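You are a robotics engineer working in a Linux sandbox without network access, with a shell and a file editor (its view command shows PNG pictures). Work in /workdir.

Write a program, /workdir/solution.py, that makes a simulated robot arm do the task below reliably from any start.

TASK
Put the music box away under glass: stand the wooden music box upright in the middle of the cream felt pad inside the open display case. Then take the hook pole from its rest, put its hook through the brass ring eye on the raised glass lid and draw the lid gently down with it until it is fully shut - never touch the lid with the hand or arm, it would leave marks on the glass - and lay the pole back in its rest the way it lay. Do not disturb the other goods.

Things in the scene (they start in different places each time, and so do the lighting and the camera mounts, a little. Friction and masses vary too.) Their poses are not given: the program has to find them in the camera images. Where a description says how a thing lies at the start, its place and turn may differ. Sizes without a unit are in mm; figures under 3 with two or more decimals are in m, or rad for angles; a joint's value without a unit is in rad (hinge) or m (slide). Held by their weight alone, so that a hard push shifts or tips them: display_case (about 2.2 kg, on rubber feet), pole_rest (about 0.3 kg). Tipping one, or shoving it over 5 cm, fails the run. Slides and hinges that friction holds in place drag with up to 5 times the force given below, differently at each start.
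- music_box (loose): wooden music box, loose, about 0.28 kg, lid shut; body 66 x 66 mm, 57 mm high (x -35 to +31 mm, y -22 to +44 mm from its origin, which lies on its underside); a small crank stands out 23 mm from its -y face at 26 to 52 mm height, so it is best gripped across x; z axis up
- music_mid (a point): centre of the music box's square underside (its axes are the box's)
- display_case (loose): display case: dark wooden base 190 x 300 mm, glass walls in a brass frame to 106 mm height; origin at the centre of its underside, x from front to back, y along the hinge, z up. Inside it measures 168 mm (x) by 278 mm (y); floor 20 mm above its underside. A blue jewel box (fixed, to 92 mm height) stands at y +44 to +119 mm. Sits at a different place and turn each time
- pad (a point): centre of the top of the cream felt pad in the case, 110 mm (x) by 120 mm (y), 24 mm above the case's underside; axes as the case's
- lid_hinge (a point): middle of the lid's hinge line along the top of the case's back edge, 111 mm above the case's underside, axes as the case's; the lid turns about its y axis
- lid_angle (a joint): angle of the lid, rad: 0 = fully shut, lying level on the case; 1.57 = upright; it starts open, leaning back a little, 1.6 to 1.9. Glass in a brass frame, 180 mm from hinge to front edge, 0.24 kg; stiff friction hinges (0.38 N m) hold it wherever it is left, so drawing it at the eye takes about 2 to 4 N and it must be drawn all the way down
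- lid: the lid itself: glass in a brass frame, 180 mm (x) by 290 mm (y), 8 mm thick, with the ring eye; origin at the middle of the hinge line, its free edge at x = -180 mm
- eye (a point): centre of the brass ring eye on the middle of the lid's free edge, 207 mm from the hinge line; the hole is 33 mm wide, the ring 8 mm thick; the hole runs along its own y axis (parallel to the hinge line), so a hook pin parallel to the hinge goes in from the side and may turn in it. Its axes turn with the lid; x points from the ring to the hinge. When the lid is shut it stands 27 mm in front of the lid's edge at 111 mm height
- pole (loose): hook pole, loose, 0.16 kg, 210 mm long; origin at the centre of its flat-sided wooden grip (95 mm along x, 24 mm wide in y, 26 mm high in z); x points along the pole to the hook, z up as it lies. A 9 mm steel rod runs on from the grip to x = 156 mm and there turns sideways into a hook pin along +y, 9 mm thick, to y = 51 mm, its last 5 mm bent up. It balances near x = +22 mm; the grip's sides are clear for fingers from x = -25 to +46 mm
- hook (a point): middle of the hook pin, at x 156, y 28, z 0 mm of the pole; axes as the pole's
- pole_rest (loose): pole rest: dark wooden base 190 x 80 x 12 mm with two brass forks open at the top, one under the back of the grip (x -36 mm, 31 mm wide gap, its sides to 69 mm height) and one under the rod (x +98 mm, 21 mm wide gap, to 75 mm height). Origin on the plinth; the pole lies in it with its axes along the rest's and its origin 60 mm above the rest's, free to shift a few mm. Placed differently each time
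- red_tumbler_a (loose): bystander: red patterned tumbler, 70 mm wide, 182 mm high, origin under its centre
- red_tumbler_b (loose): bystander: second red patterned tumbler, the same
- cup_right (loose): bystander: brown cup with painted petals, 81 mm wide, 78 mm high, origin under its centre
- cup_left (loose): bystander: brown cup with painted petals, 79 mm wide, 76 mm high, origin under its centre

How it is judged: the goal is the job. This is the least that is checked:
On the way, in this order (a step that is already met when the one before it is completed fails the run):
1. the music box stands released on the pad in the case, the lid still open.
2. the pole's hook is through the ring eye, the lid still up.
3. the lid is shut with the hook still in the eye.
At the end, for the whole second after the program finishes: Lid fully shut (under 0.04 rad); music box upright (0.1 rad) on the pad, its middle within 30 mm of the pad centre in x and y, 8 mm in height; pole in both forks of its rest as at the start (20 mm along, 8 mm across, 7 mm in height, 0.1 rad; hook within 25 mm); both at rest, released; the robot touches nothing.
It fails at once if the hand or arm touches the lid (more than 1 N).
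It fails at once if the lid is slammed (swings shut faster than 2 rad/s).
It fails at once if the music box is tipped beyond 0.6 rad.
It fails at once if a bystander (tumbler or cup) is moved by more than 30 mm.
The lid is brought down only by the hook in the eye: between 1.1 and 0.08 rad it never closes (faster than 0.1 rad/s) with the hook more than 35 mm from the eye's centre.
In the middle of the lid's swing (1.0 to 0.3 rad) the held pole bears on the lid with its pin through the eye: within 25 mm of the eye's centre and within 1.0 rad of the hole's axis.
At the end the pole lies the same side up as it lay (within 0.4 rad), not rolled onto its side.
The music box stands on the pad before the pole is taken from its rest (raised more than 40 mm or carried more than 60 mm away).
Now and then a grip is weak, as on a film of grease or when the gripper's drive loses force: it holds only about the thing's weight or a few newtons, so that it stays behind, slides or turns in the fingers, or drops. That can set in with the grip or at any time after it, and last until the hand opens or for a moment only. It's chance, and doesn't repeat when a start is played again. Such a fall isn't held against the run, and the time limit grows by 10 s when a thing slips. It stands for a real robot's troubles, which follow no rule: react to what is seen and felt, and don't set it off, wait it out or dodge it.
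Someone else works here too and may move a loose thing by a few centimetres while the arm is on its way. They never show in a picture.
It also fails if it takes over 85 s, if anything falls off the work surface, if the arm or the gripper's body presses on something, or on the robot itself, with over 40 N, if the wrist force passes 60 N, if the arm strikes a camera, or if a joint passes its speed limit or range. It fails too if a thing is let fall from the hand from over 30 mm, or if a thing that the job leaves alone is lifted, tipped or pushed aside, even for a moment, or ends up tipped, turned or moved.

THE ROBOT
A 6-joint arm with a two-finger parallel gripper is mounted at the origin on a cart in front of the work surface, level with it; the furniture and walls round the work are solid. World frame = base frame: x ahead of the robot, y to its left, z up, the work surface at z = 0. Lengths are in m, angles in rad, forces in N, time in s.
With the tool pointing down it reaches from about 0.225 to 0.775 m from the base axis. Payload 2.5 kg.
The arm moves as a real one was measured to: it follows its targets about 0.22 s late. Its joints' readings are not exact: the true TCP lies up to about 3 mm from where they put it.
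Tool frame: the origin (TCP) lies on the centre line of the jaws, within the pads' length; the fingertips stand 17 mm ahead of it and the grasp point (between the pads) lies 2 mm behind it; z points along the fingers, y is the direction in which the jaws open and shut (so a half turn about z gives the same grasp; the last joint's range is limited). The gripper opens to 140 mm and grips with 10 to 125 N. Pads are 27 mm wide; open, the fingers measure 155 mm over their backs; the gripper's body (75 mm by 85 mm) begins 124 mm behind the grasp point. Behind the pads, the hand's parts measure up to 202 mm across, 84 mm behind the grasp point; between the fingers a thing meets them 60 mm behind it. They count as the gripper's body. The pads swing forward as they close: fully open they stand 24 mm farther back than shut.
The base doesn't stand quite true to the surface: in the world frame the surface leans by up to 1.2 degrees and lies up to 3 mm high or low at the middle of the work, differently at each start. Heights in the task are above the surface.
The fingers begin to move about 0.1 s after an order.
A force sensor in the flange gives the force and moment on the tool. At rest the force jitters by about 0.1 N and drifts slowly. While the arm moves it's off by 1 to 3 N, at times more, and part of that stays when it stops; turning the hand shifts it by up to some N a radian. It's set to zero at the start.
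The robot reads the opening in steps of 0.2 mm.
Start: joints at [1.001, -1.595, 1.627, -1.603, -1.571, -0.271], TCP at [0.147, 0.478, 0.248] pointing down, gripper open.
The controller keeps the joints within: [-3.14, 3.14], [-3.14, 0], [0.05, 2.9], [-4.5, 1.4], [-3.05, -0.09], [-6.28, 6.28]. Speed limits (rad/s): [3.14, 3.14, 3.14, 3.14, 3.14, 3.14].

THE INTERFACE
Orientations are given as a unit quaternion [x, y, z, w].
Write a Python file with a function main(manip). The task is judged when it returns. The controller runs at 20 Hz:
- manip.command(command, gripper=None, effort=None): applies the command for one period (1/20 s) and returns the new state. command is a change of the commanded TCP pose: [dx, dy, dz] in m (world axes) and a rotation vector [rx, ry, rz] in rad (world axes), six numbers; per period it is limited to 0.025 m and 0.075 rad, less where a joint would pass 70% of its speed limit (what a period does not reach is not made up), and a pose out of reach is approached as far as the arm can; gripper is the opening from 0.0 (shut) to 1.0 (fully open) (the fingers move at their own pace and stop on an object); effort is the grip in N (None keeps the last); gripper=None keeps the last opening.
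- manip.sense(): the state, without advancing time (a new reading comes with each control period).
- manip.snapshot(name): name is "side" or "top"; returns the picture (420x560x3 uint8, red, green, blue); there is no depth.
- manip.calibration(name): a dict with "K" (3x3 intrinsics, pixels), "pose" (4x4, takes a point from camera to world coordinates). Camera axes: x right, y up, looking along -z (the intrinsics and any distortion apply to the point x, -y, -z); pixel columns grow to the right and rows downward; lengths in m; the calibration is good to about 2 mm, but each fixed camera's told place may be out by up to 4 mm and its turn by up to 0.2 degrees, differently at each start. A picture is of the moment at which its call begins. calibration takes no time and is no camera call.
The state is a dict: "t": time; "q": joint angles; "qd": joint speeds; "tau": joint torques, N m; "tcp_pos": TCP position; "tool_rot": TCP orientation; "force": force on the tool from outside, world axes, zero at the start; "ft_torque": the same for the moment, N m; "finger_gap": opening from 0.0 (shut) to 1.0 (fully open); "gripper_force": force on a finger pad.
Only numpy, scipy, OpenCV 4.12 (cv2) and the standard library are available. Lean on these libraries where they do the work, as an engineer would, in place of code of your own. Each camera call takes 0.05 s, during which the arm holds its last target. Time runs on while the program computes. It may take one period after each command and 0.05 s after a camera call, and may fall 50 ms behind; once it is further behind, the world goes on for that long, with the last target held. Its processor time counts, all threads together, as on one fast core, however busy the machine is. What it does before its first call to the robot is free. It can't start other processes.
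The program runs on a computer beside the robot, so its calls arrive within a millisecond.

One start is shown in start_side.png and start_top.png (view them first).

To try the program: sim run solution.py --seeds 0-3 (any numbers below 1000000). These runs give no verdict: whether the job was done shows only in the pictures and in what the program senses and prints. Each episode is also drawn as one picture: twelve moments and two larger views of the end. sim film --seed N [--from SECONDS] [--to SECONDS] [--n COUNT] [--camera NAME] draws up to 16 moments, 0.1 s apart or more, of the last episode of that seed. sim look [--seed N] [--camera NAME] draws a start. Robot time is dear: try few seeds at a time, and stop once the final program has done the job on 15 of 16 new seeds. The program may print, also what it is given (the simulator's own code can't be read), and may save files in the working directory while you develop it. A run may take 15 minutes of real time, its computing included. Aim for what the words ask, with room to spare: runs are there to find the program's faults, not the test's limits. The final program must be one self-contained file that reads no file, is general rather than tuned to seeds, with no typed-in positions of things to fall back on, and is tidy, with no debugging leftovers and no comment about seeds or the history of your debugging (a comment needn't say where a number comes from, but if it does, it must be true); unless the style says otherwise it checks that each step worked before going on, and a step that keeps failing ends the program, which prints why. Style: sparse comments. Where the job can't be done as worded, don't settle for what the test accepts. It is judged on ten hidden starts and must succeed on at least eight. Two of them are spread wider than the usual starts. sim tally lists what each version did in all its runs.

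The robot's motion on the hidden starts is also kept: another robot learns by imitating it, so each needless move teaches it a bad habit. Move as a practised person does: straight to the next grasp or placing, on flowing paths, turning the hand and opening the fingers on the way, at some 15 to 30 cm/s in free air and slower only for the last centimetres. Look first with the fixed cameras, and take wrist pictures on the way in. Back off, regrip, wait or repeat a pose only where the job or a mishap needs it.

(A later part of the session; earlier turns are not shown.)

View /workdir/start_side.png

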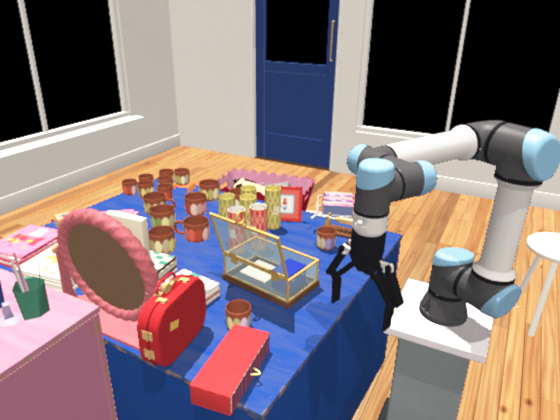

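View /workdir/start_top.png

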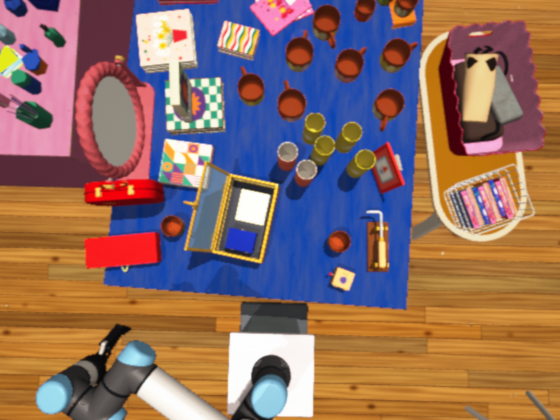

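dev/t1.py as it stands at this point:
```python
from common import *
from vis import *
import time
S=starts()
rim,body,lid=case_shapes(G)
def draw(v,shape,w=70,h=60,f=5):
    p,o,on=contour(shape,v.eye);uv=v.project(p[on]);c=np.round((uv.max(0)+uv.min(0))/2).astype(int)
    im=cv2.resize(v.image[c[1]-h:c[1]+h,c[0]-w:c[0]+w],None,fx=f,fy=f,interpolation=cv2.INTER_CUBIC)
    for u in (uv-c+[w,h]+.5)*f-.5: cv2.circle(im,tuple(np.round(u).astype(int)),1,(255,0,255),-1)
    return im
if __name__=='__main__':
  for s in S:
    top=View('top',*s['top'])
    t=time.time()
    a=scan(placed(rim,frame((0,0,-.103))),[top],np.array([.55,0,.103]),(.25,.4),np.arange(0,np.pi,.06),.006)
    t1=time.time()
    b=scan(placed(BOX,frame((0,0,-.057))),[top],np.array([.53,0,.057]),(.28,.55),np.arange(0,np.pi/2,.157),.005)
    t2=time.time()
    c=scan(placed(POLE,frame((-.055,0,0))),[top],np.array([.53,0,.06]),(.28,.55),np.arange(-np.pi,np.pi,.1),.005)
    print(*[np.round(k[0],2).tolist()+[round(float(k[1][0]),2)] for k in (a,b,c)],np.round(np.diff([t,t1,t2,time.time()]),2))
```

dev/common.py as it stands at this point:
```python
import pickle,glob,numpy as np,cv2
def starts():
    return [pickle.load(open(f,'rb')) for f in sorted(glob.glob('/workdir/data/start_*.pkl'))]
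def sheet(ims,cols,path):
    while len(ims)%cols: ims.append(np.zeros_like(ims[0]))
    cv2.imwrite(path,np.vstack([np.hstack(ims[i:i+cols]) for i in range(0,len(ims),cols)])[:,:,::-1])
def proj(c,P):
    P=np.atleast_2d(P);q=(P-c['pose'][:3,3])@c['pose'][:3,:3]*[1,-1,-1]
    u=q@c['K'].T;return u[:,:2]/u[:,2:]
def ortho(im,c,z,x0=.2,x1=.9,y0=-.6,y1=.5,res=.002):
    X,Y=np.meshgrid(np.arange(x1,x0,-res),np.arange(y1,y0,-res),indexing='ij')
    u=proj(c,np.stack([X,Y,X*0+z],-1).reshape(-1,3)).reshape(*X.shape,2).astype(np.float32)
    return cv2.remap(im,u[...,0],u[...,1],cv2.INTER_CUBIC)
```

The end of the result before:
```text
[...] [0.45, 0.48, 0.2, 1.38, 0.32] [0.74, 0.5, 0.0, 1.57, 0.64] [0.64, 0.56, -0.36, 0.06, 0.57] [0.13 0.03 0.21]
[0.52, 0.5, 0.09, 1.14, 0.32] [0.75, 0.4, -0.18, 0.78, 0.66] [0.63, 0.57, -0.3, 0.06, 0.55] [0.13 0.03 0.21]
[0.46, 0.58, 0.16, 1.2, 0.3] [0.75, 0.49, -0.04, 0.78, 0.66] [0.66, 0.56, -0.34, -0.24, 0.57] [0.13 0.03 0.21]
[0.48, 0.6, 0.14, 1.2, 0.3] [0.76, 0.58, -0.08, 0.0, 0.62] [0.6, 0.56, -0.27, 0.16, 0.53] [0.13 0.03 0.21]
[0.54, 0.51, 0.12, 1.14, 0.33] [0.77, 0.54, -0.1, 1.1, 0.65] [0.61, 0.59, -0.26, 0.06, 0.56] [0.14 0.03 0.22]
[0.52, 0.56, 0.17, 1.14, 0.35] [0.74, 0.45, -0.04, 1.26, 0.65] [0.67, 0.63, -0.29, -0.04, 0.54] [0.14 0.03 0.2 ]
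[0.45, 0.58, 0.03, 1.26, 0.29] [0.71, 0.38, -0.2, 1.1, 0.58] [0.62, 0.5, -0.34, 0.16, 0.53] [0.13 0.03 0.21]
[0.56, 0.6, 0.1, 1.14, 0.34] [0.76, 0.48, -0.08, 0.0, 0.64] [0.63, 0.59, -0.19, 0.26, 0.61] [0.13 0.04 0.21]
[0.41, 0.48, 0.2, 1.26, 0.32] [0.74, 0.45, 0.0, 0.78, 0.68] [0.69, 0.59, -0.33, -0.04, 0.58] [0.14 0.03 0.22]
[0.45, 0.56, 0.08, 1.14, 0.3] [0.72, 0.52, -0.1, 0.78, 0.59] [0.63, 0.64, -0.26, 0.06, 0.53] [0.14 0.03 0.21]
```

```bash
cd /workdir/dev; cat > t2.py <<'E'
from t1 import *
np.set_printoptions(suppress=True,linewidth=200,precision=2)
def mk(x,view,g=None):
    r,b,l=case_shapes(G+x[11:]*1000) if len(x)>11 else (rim,body,lid)
    hx=(G[5]+(x[16]*1000 if len(x)>11 else 0))/1000
    T=frame(x[:3],x[3],x[4],x[5])
    sh=np.vstack([placed(b,T),placed(l,T@frame((hx,0,.111),pitch=x[6]))])
    sh[:,:3]+=(x[7:9] if view.name=='top' else x[9:11])@view.axes
    return sh
ims=[];GG=[]
for s in S:
    vs=[View(n,*s[n]) for n in('top','side')]
    for v in vs: v.axes=s[v.name][1]['pose'][:3,:2].T
    a=scan(placed(rim,frame((0,0,-.103))),vs[:1],np.array([.55,0,.103]),(.25,.4),np.arange(0,np.pi,.06),.006)[0]
    cov=np.diag(np.array([.02,.02,.004,.05,.012,.012,.1,.003,.003,.003,.003])**2)
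    best=max((fit(mk,np.array([a[1],a[2],0,a[3],0,0,th,0,0,0,0]),cov,vs,reaches=(5,3,2)) for th in (1.62,1.75,1.88)),key=lambda r:r[2])
    m=best[0].copy();m[[2,4,5,7,8,9,10]]=0
    x,c,sup,n=fit(mk,m,cov,vs,best[0])
    print(x*[1e3,1e3,1e3,1,57,57,1,1e3,1e3,1e3,1e3],round(sup,2),n)
    ims+=[draw(v,mk(x,v)) for v in vs]
    sg=np.ones(11)*.005;sg[[2,6]]=.0001
    C=np.diag(np.r_[np.diag(cov),sg**2])
    try:
        y=fit(mk,np.r_[m,np.zeros(11)],C,vs,np.r_[x,np.zeros(11)],(3,2,2))[0];GG.append(G+y[11:]*1000)
    except Exception as e: print(e)
print(np.mean(GG,0),np.std(GG,0))
sheet(ims[:2]+ims[6:8]+ims[22:24],2,'/tmp/a.png')
E
sed -i 's/^G=np.*/G=np.array([87,142,103,-10,-50,90,0,176.5,141,0,20.5])/' vis.py
OMP_NUM_THREADS=1 python3 t2.py
```

View /tmp/a.png

```text
[555.81 162.05   0.84   1.43   0.14   0.95   1.7   -3.21  -0.82   0.75   2.77] 0.55 586
[493.31 143.9   -0.65   1.11  -0.77   0.53   1.86   0.09   2.03   1.73  -1.67] 0.56 614
[476.96 163.88  -0.62   1.3   -0.44  -0.94   1.63   0.02  -0.59  -0.45   0.55] 0.57 558
[628.33 103.77  -2.06   1.13  -0.66   0.23   1.78   1.14  -1.33  -1.68  -1.28] 0.57 614
[569.73  94.87   1.44   1.2   -0.93   0.55   1.62  -0.02  -0.82  -0.77   0.55] 0.54 556
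[507.89 180.7   -1.03   1.13   0.22   0.67   1.79  -1.2   -2.41  -1.4    1.77] 0.57 614
[543.1  126.9    2.53   1.23  -0.21   0.71   1.91  -0.32  -0.72  -0.47   1.73] 0.59 612
[545.14 103.48   2.7    1.18  -0.84  -0.13   1.69   0.03  -0.63  -0.6    0.92] 0.54 558
[526.63 116.18   2.34   1.37  -0.13   0.46   1.87  -2.35  -0.32   0.89   3.32] 0.57 614
[500.14 186.09  -5.21   1.37  -0.02   0.85   1.83   0.66   1.02   0.49  -3.26] 0.61 614
[494.12 100.65   0.76   1.15  -0.19   1.03   1.76   0.58  -0.26  -0.51   0.02] 0.54 590
[489.91  18.44  -0.95   1.11   0.27  -0.33   1.64   2.59  -6.46  -6.84   0.89] 0.5 556
[643.2   84.66   0.76   1.16   0.11  -0.65   1.71  -0.21  -1.39  -1.16   0.73] 0.55 586
[562.54 114.8    1.36   1.19  -0.18   0.78   1.63  -0.76   1.78   1.89   0.04] 0.56 556
[489.66 201.63  -2.09   1.4    0.21  -0.56   1.8   -1.32  -2.63  -1.64   0.65] 0.59 614
[501.29  89.07  -1.49   1.12  -0.76   0.39   1.78  -0.48   0.88   1.04  -0.64] 0.58 614
[586.21 158.86   1.51   1.22   0.32   0.01   1.79  -0.38  -2.4   -1.9    2.17] 0.58 614
[606.07 139.99   5.19   1.23  -0.65   0.2    1.66  -2.29  -1.29  -0.13   3.68] 0.58 560
[506.38 117.42  -0.78   1.13  -0.57  -0.54   1.89  -0.71   0.13   0.52   0.46] 0.58 614
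[562.3  173.91   0.28   1.12  -0.58  -0.2    1.69  -1.94  -2.04  -0.78   2.42] 0.61 598
[586.42  28.78   2.01   1.29   0.19  -0.72   1.73   0.59  -3.55  -3.41   2.14] 0.61 558
[599.99  90.93   0.06   1.13   0.37   0.81   1.81  -1.82   3.85   4.19  -0.91] 0.56 614
[482.98 200.84  -1.17   1.24   0.21   0.48   1.64  -0.12   0.35   0.35  -0.71] 0.54 558
[562.9   79.44  -1.19   1.14   0.23  -0.36   1.81   0.19  -0.2   -0.19   0.15] 0.55 614
[ 86.2  141.51 103.   -10.29 -49.91  90.33   0.   176.46 140.94   0.38  20.76] [0.76 0.37 0.   0.86 0.37 0.85 0.   0.98 0.4  0.75 0.67]
/workdir/dev/vis.py:114: RuntimeWarning: divide by zero encountered in divide
  strength = np.where((b >= a) & (b > c) & (b > 8), b / (b + 20), 0)
```

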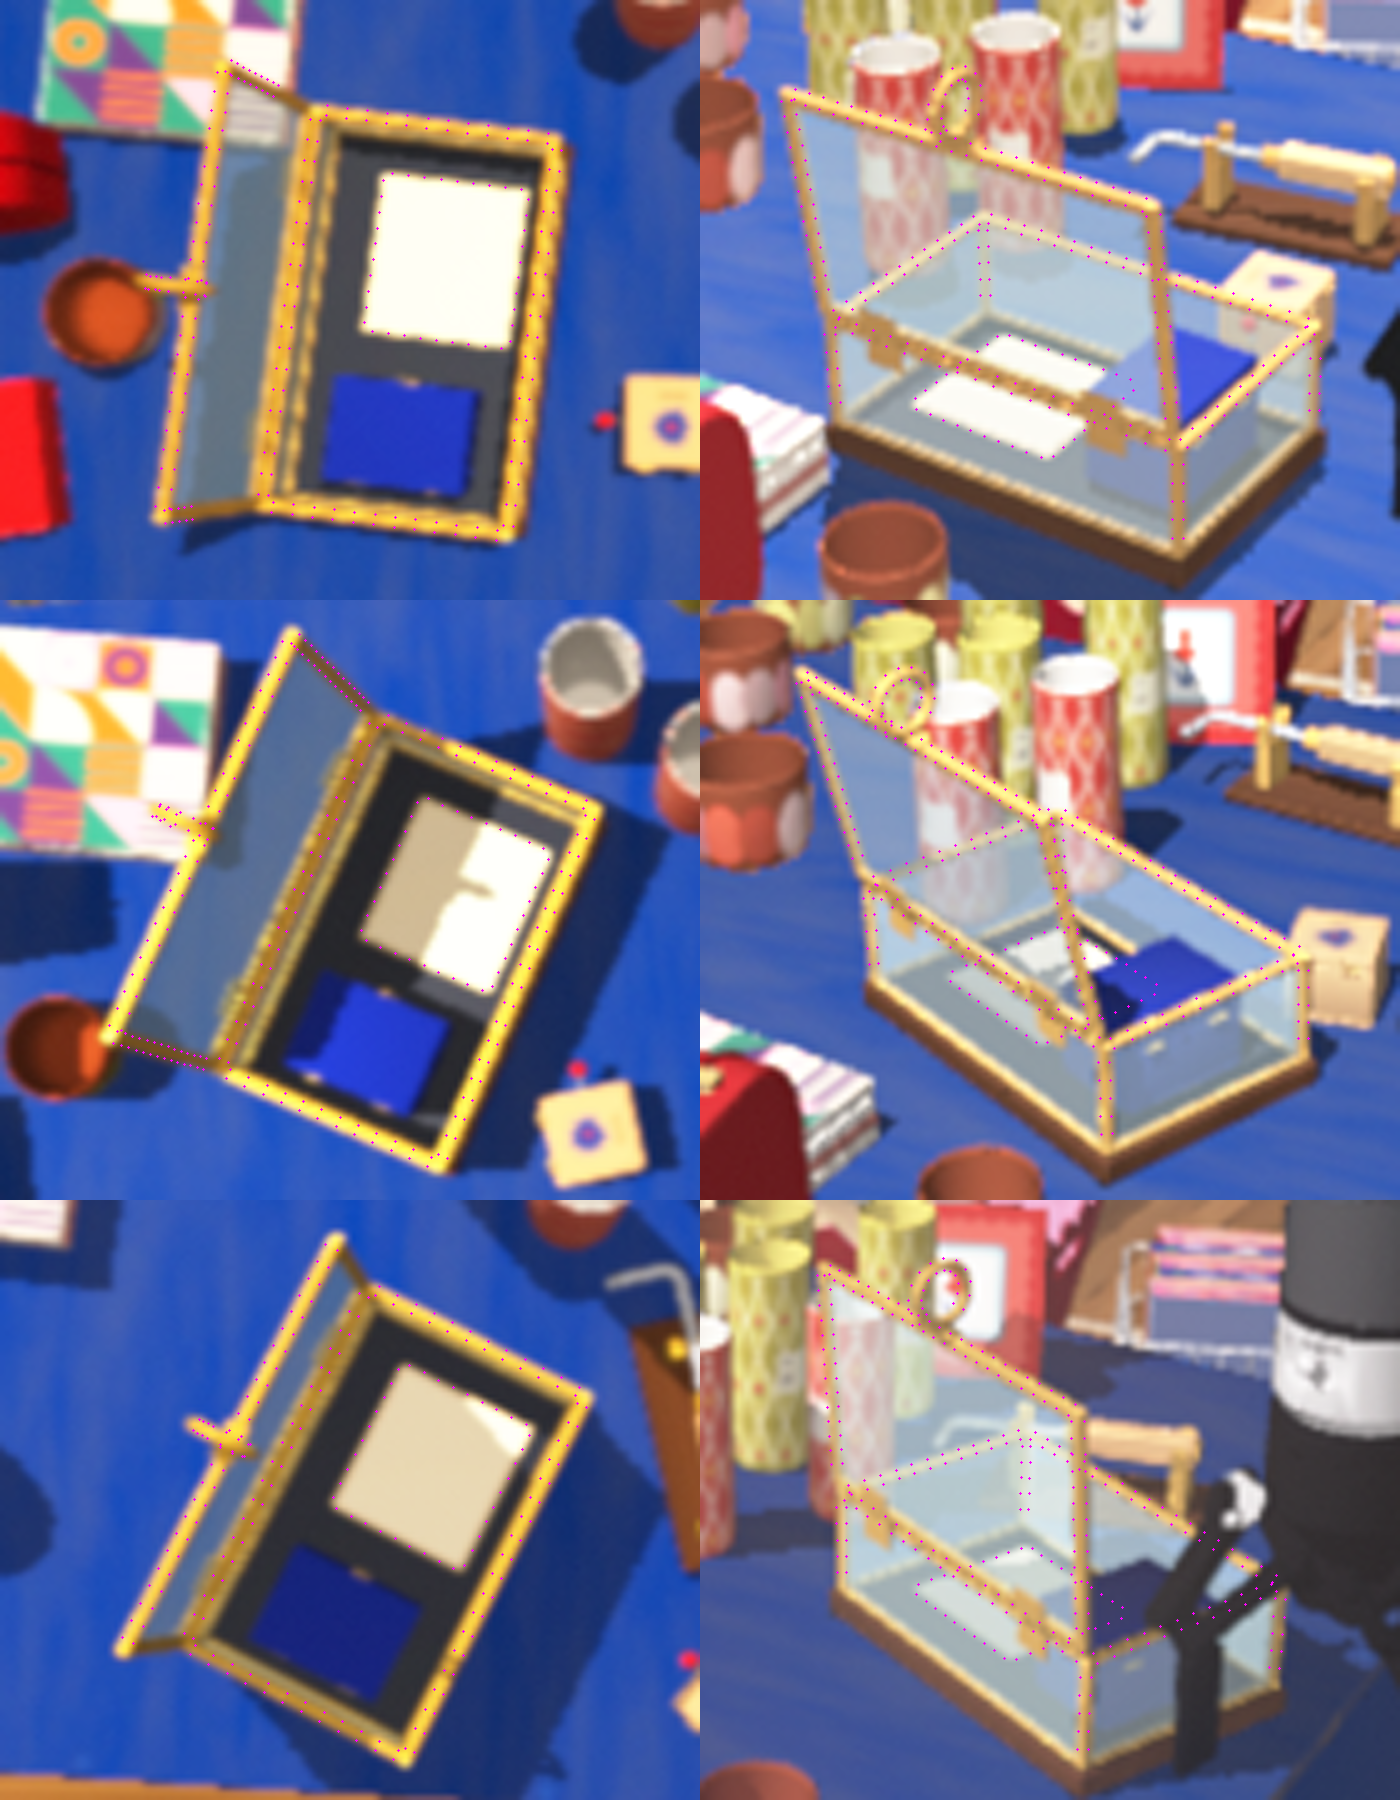

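```bash
cd /workdir/dev; cat > t3.py <<'E'
from t1 import *
np.set_printoptions(suppress=True,linewidth=200,precision=2)
def rest(g):
    return np.vstack([block((g[0]-95,-40,0),(g[0]+95,40,12),WARM,10)]+
      [block((x-w,s*a-t,20),(x+w,s*a+t,h),YELLOW,6) for x,a,w,t,h in((-36,g[1],6,3,69),(98,g[2],6,3,75)) for s in(-1,1)])
ims=[];o=[]
for s in S:
    vs=[View(n,*s[n]) for n in('top','side')]
    c=scan(np.vstack([placed(POLE,frame((-.055,0,0))),placed(rest([30,18.5,13.5]),frame((-.055,0,-.06)))]),vs[:1],np.array([.53,0,.06]),(.28,.55),np.arange(-np.pi,np.pi,.1),.005)
    print(np.round(c[0],2),round(c[1][0],2),end=' ')
    c=c[0]
    T=frame((c[1],c[2],.06),c[3])@frame((-.055,0,0))
    m=lambda x,v:placed(POLE,frame(x[:3],x[3]))
    x,_,sup,n=fit(m,np.r_[T[:3,3],c[3]],np.diag([.01,.01,.004,.1])**2,vs[:1])
    P=frame(x[:3],x[3])
    m2=lambda y,v:placed(rest([30,18.5+y[3]*1e3,13.5+y[4]*1e3]),P@frame((y[0],y[1],-.06),y[2]))
    y,_,sup2,n=fit(m2,np.zeros(5),np.diag([.01,.01,.1,.004,.004])**2,vs[:1])
    print(x*[1e3,1e3,1e3,1],round(sup,2),y*1e3,round(sup2,2));o.append(y*1e3)
    ims+=[draw(v,np.vstack([m(x,v),m2(y,v)]),40,36,10) for v in vs]
print(np.mean(o,0),np.std(o,0))
sheet(ims[:2]+ims[6:8],2,'/tmp/a.png')
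E
OMP_NUM_THREADS=1 python3 t3.py 2>/dev/null
cat > probe.py <<'E'
import numpy as np, pickle
def main(m):
    log=[];ims=[]
    def c(v,g=None,n=1):
        for _ in range(n): log.append((v,g,m.command(v,g)))
    def snap():
        s=m.sense();ims.append((m.snapshot('side'),m.calibration('side'),s,m.sense()))
    c([0,0,0,0,0,0],n=2);snap()
    c([0,0,.01,0,0,0],n=10);c([0]*6,n=14)
    c([0,0,0,0,0,.06],.7,n=12);c([0]*6,n=12);snap()
    c([0,0,-.005,0,0,0],.47,n=1);c([0]*6,n=16);snap()
    c([0]*6,.17,n=20);snap()
    pickle.dump((log,ims),open('/workdir/data/probe.pkl','wb'))
E
cd ..; sim run dev/probe.py --seeds 0; cd dev; python3 -c "
from common import *
np.set_printoptions(suppress=True,linewidth=200,precision=3)
log,ims=pickle.load(open('../data/probe.pkl','rb'))
z=log[0][2]['tcp_pos'][2]
for v,g,s in log: z+=v[2];print(round(s['t'],2),round(z,4),g,s['tcp_pos']*1000,s['q'][5].round(3),round(s['finger_gap'],3),s['force'])
o=[]
for im,c,s,s2 in ims:
    print(s['t'],s2['t'])
    from scipy.spatial.transform import Rotation as R
    M=R.from_quat(s['tool_rot']).as_matrix()
    Y,Z=np.meshgrid(np.arange(-.12,.12,.0005),np.arange(-.28,.04,.0005))
    u=proj(c,(s['tcp_pos']+Y[...,None]*M[:,1]+Z[...,None]*M[:,2]).reshape(-1,3)).reshape(*Y.shape,2).astype('f')
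    a=cv2.remap(im,u,None,cv2.INTER_CUBIC);a[::40,::2]=[0,255,0];a[::2,::40]=[0,255,0];a[560]=255;a[:,240]=255;o.append(a)
sheet(o,4,'/tmp/b.png')
"
```

View /tmp/a.png

View /tmp/b.png

```text
[ 0.57  0.56 -0.19  0.06] 0.46 [ 502.73 -194.96   60.13    0.03] 0.74 [ 3.01  1.32 -6.07  1.05 -1.12] 0.65
[ 0.53  0.62 -0.32 -0.04] 0.42 [ 560.82 -319.27   60.48    0.01] 0.54 [-2.59 -0.68  4.17  2.32  1.44] 0.66
[ 0.54  0.59 -0.27  0.06] 0.38 [ 537.53 -278.47   60.3     0.11] 0.7 [ 4.23 -0.06  1.43 -0.03 -0.52] 0.67
[ 0.55  0.62 -0.32 -0.14] 0.41 [ 564.97 -314.17   60.35   -0.11] 0.68 [-0.21  0.35 -6.19  0.76  0.99] 0.67
[ 0.61  0.6  -0.24 -0.24] 0.42 [ 551.96 -235.14   60.04   -0.22] 0.7 [-2.66  1.82 -7.53 -0.1  -1.2 ] 0.69
[ 0.61  0.61 -0.22  0.16] 0.45 [ 556.46 -239.2    60.14    0.19] 0.71 [-0.59  0.42 -9.17 -0.55 -0.54] 0.72
[ 0.62  0.58 -0.19  0.06] 0.45 [ 524.16 -198.33   60.26    0.1 ] 0.73 [ 2.08  0.78 -5.3   0.71 -1.1 ] 0.67
[ 0.45  0.57 -0.4   0.16] 0.32 [ 508.02 -402.04   60.03    0.14] 0.57 [ 2.25 -0.87 10.18  1.35  1.67] 0.66
[ 0.57  0.59 -0.32 -0.24] 0.44 [ 538.9  -307.27   60.2    -0.2 ] 0.6 [ 0.38 -0.34  0.64  0.25  1.07] 0.67
[ 0.56  0.66 -0.29 -0.24] 0.42 [ 599.71 -275.85   59.96   -0.25] 0.55 [ 0.92 -1.45  6.29  0.16 -0.02] 0.64
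[ 0.5   0.55 -0.32 -0.04] 0.39 [ 491.81 -315.11   60.2    -0.04] 0.58 [-3.3   0.42  7.33  0.11 -0.15] 0.65
[ 0.57  0.57 -0.22  0.16] 0.42 [ 518.21 -229.69   60.35    0.22] 0.71 [-0.   -1.12 -0.52  2.26  1.23] 0.66
[ 0.55  0.59 -0.32  0.16] 0.4 [ 535.45 -327.79   60.43    0.18] 0.57 [-1.43 -1.47  8.36  1.23  0.87] 0.67
[ 0.53  0.62 -0.34  0.16] 0.36 [ 571.67 -347.97   60.46    0.2 ] 0.57 [-3.62 -0.46  4.88  0.66  0.83] 0.65
[ 0.5   0.55 -0.36 -0.04] 0.37 [ 496.98 -355.54   60.35   -0.03] 0.59 [ 0.88 -1.39 10.88  1.33  1.99] 0.7
[ 0.52  0.57 -0.29 -0.04] 0.38 [ 512.81 -292.15   60.17   -0.02] 0.67 [-2.7   1.38  0.68 -0.07 -0.92] 0.63
[ 0.54  0.56 -0.34 -0.24] 0.39 [ 507.28 -326.27   60.21   -0.23] 0.56 [-2.77 -0.78  3.8   1.22  0.84] 0.7
[ 0.5   0.56 -0.26  0.06] 0.38 [ 501.84 -271.83   60.4     0.11] 0.58 [ 4.79 -0.08  4.03 -0.12 -1.24] 0.64
[ 0.57  0.59 -0.26 -0.04] 0.45 [ 529.75 -256.01   60.01   -0.02] 0.56 [ 4.28  0.17  2.03 -0.8  -0.64] 0.67
[ 0.57  0.62 -0.28 -0.14] 0.4 [ 572.68 -277.91   60.18   -0.09] 0.69 [-2.2   1.05 -1.87  0.73 -0.12] 0.66
[ 0.46  0.5  -0.34  0.06] 0.31 [ 446.97 -346.64   60.41    0.08] 0.57 [ 2.55 -0.66 13.89  2.11  1.73] 0.53
[ 0.57  0.59 -0.18  0.26] 0.42 [ 531.53 -200.13   60.21    0.23] 0.67 [-2.61  1.45 -6.9   0.6  -0.41] 0.66
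[ 0.58  0.59 -0.33 -0.04] 0.43 [ 534.18 -329.65   60.04   -0.03] 0.66 [ 3.18  0.68 -7.81  1.24  1.23] 0.71
[ 0.56  0.64 -0.26  0.06] 0.44 [ 590.56 -260.08   60.13    0.09] 0.67 [ 0.9  -1.41  3.84  2.75  1.98] 0.65
[ 0.2  -0.04  1.29  0.8   0.33] [2.6  1.   6.41 0.91 1.08]
seed 0: ran (5.85 s)
  peaks (forces smoothed over 0.04 s; joint_speed as a share of its limit): {'wrist_N': 1.16, 'joint_speed': 0.38}
seed 0 drawn, picture: /workdir/pics/film_25_0.png
1 run
0.05 0.2482 None [147.187 477.854 248.199] -0.271 1.0 [-0.049 -0.019  0.001]
0.1 0.2482 None [147.181 477.856 248.199] -0.271 1.0 [-0.001 -0.15   0.051]
0.2 0.2582 None [147.179 477.852 248.198] -0.271 1.0 [-0.258 -0.017 -0.369]
0.25 0.2682 None [147.114 477.751 248.726] -0.271 1.0 [-0.036 -0.189 -1.358]
0.3 0.2782 None [147.082 477.701 251.178] -0.271 1.0 [-0.685 -0.466 -1.273]
0.35 0.2882 None [147.119 477.76  255.785] -0.271 1.0 [-0.197  1.015 -0.842]
0.4 0.2982 None [147.198 477.882 262.099] -0.271 1.0 [-0.503 -0.027 -0.606]
0.45 0.3082 None [147.287 478.02  269.646] -0.271 1.0 [-0.04   0.003 -0.576]
0.5 0.3182 None [147.373 478.154 278.034] -0.271 1.0 [-0.067 -0.095 -0.627]
0.55 0.3282 None [147.441 478.26  286.99 ] -0.271 1.0 [-0.305  0.321 -1.574]
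0.6 0.3382 None [147.497 478.349 296.322] -0.271 1.0 [-0.566 -0.305 -0.665]
0.65 0.3482 None [147.539 478.414 305.898] -0.271 1.0 [-0.351  0.986 -0.211]
0.7 0.3482 None [147.565 478.466 315.633] -0.271 1.0 [-0.932  0.012 -0.579]
0.75 0.3482 None [147.63  478.545 324.924] -0.271 1.0 [-0.939 -0.16   1.193]
0.8 0.3482 None [147.625 478.537 332.344] -0.271 1.0 [-0.484  0.454  0.595]
0.85 0.3482 None [147.553 478.425 337.638] -0.271 1.0 [ 0.207 -0.47   0.74 ]
0.9 0.3482 None [147.461 478.282 341.243] -0.271 1.0 [-0.257  0.052 -0.057]
0.95 0.3482 None [147.381 478.157 343.658] -0.271 1.0 [-0.243 -0.554 -0.151]
1.0 0.3482 None [147.321 478.064 345.244] -0.271 1.0 [ 0.217  0.309 -0.625]
1.05 0.3482 None [147.277 477.995 346.287] -0.271 1.0 [-0.022  0.115 -0.457]
1.1 0.3482 None [147.246 477.946 346.971] -0.271 1.0 [-0.017  0.098 -0.504]
1.15 0.3482 None [147.218 477.914 347.403] -0.271 1.0 [ 0.156  0.129 -0.703]
1.2 0.3482 None [147.211 477.891 347.687] -0.271 1.0 [ 0.271  0.422 -0.748]
1.25 0.3482 None [147.203 477.879 347.873] -0.271 1.0 [ 0.085  0.043 -0.638]
1.3 0.3482 None [147.198 477.882 347.994] -0.271 1.0 [ 0.131 -0.06  -0.342]
1.35 0.3482 None [147.197 477.88  348.072] -0.271 1.0 [ 0.187 -0.233 -0.327]
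1.4 0.3482 0.7 [147.186 477.864 348.111] -0.271 1.0 [ 0.173  0.249 -0.574]
1.45 0.3482 0.7 [147.191 477.86  348.144] -0.276 1.0 [ 0.044 -0.073 -0.355]
1.5 0.3482 0.7 [147.186 477.863 348.173] -0.292 0.929 [-0.18   0.709 -0.987]
1.55 0.3482 0.7 [147.182 477.857 348.174] -0.319 0.84 [-0.66   0.441 -0.889]
1.6 0.3482 0.7 [147.181 477.855 348.184] -0.357 0.752 [-0.817  1.201 -1.113]
1.65 0.3482 0.7 [147.179 477.853 348.181] -0.402 0.702 [-0.647  1.042 -0.587]
1.7 0.3482 0.7 [147.179 477.853 348.193] -0.452 0.7 [-2.14   0.123 -0.648]
1.75 0.3482 0.7 [147.188 477.856 348.193] -0.505 0.7 [-1.964  0.924 -1.32 ]
1.8 0.3482 0.7 [147.186 477.853 348.203] -0.56 0.7 [-3.004  0.202 -0.745]
1.85 0.3482 0.7 [147.187 477.855 348.197] -0.617 0.7 [-2.886  0.215 -0.867]
1.9 0.3482 0.7 [147.187 477.855 348.197] -0.676 0.7 [-3.495 -0.066 -0.621]
1.95 0.3482 0.7 [147.187 477.855 348.197] -0.734 0.7 [-3.572  0.392 -0.889]
2.0 0.3482 None [147.182 477.856 348.197] -0.794 0.7 [-5.164 -0.266 -0.73 ]
2.05 0.3482 None [147.184 477.857 348.197] -0.849 0.7 [-4.763 -0.481 -0.707]
2.1 0.3482 None [147.187 477.855 348.197] -0.892 0.7 [-6.214 -0.612 -0.59 ]
2.15 0.3482 None [147.187 477.855 348.197] -0.924 0.7 [-6.417 -0.132 -1.205]
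2.2 0.3482 None [147.182 477.856 348.197] -0.947 0.7 [-6.833 -0.569 -0.576]
2.25 0.3482 None [147.182 477.856 348.197] -0.962 0.7 [-6.898 -0.665 -0.486]
2.3 0.3482 None [147.178 477.859 348.197] -0.972 0.7 [-7.18  -0.307 -0.489]
2.35 0.3482 None [147.184 477.857 348.197] -0.979 0.7 [-6.694 -1.075 -0.683]
2.4 0.3482 None [147.182 477.856 348.197] -0.983 0.7 [-6.913 -0.691 -0.983]
2.45 0.3482 None [147.187 477.855 348.197] -0.986 0.7 [-6.995 -0.687 -0.888]
2.5 0.3482 None [147.182 477.856 348.197] -0.988 0.7 [-6.929 -1.028 -0.71 ]
2.55 0.3482 None [147.178 477.859 348.197] -0.989 0.7 [-6.794 -1.124 -1.055]
2.65 0.3432 0.47 [147.179 477.852 348.197] -0.99 0.7 [-6.452 -0.991 -0.925]
2.7 0.3432 None [147.212 477.893 347.925] -0.991 0.7 [-6.691 -0.833 -0.543]
2.75 0.3432 None [147.212 477.9   346.98 ] -0.991 0.629 [-6.895 -0.934 -0.887]
2.8 0.3432 None [147.19  477.866 345.89 ] -0.991 0.54 [-6.44  -1.079 -0.871]
2.85 0.3432 None [147.176 477.847 345.037] -0.991 0.475 [-6.903 -1.505 -0.324]
2.9 0.3432 None [147.174 477.841 344.428] -0.991 0.471 [-6.388 -1.306 -0.184]
2.95 0.3432 None [147.181 477.844 344.012] -0.991 0.471 [-6.45  -0.954 -0.029]
3.0 0.3432 None [147.179 477.842 343.733] -0.991 0.471 [-6.484 -1.362 -0.139]
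3.05 0.3432 None [147.183 477.848 343.547] -0.991 0.471 [-6.215 -0.983 -0.208]
3.1 0.3432 None [147.178 477.85  343.424] -0.991 0.471 [-6.142 -0.681 -0.145]
3.15 0.3432 None [147.186 477.852 343.348] -0.991 0.471 [-6.111 -1.052 -0.611]
3.2 0.3432 None [147.179 477.853 343.287] -0.991 0.471 [-6.339 -1.15  -0.158]
3.25 0.3432 None [147.183 477.848 343.255] -0.991 0.471 [-6.131 -1.118 -0.055]
3.3 0.3432 None [147.187 477.854 343.239] -0.991 0.471 [-6.212 -0.975 -0.216]
3.35 0.3432 None [147.176 477.856 343.225] -0.991 0.471 [-6.218 -1.037  0.156]
3.4 0.3432 None [147.181 477.855 343.216] -0.991 0.471 [-6.253 -1.034 -0.131]
3.45 0.3432 None [147.179 477.859 343.206] -0.991 0.471 [-6.257 -1.01  -0.244]
3.55 0.3432 0.17 [147.179 477.86  343.202] -0.991 0.471 [-6.21  -1.11   0.005]
3.6 0.3432 0.17 [147.185 477.852 343.202] -0.991 0.471 [-6.487 -0.968 -0.138]
3.65 0.3432 0.17 [147.189 477.857 343.209] -0.991 0.4 [-6.365 -0.922 -0.171]
3.7 0.3432 0.17 [147.18  477.861 343.197] -0.991 0.31 [-6.388 -0.934 -0.269]
3.75 0.3432 0.17 [147.185 477.852 343.202] -0.991 0.221 [-6.228 -0.987 -0.438]
3.8 0.3432 0.17 [147.187 477.854 343.191] -0.991 0.172 [-6.358 -1.005 -0.263]
3.85 0.3432 0.17 [147.188 477.855 343.203] -0.991 0.17 [-6.476 -0.983 -0.154]
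3.9 0.3432 0.17 [147.186 477.853 343.197] -0.991 0.17 [-6.316 -1.253 -0.28 ]
3.95 0.3432 0.17 [147.186 477.853 343.197] -0.991 0.17 [-6.314 -0.992 -0.208]
4.0 0.3432 0.17 [147.183 477.859 343.197] -0.991 0.17 [-6.557 -0.888 -0.295]
4.05 0.3432 0.17 [147.182 477.857 343.203] -0.991 0.17 [-6.366 -1.106 -0.347]
4.1 0.3432 0.17 [147.182 477.857 343.203] -0.991 0.17 [-6.438 -1.164 -0.154]
4.15 0.3432 0.17 [147.188 477.855 343.203] -0.991 0.17 [-6.646 -0.746 -0.059]
4.2 0.3432 0.17 [147.184 477.857 343.203] -0.991 0.17 [-6.418 -0.933 -0.048]
4.25 0.3432 0.17 [147.187 477.854 343.191] -0.991 0.17 [-6.327 -0.89  -0.093]
4.3 0.3432 0.17 [147.186 477.853 343.197] -0.991 0.17 [-6.366 -0.98  -0.064]
4.35 0.3432 0.17 [147.184 477.857 343.203] -0.991 0.17 [-6.342 -1.156  0.005]
4.4 0.3432 0.17 [147.188 477.855 343.203] -0.991 0.17 [-6.52  -0.952  0.037]
4.45 0.3432 0.17 [147.18  477.861 343.197] -0.991 0.17 [-6.36  -0.909 -0.148]
4.5 0.3432 0.17 [147.186 477.853 343.197] -0.991 0.17 [-6.198 -0.982 -0.046]
0.1 0.15
2.55 2.6
3.45 3.5
4.5 4.55
```

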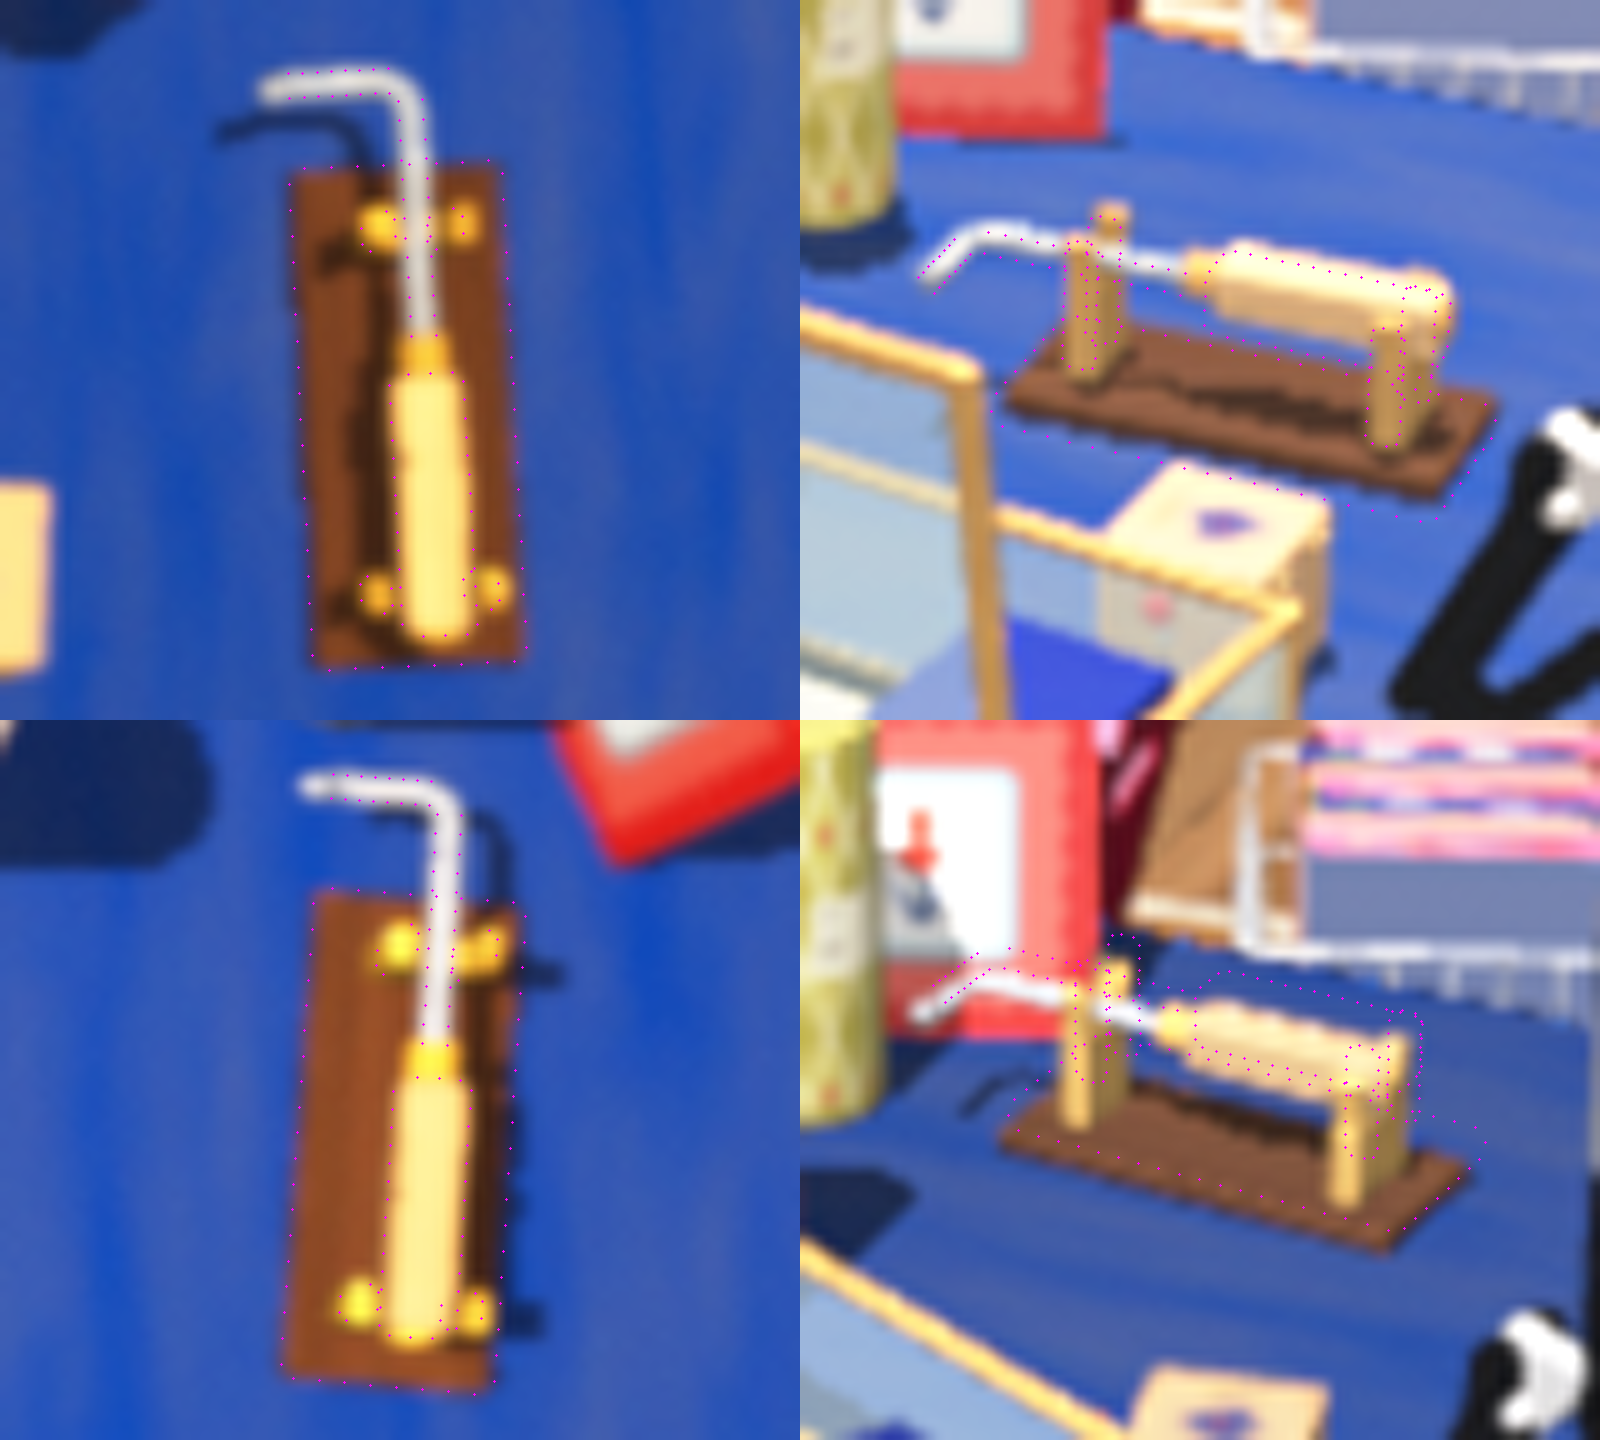

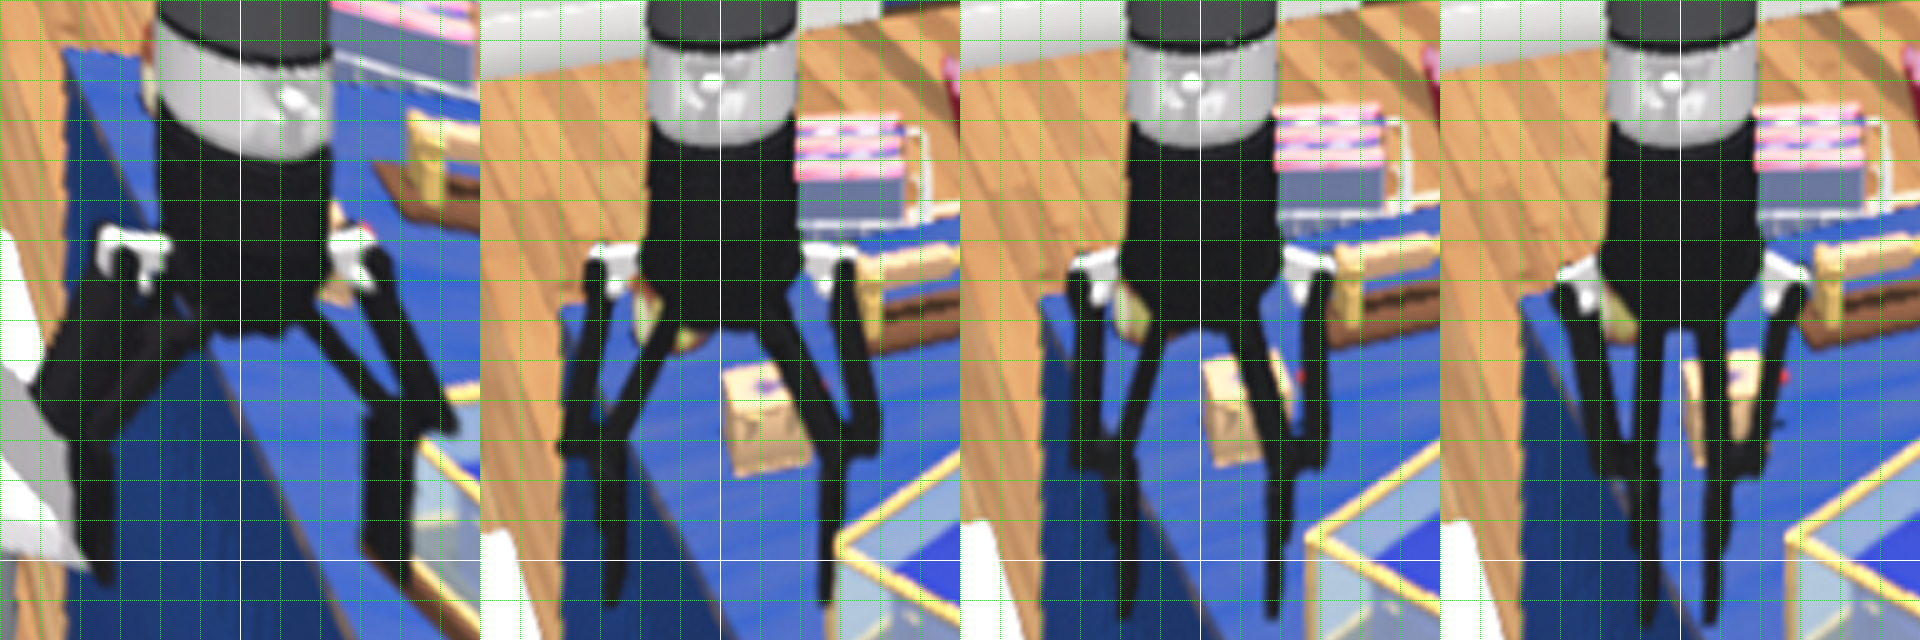

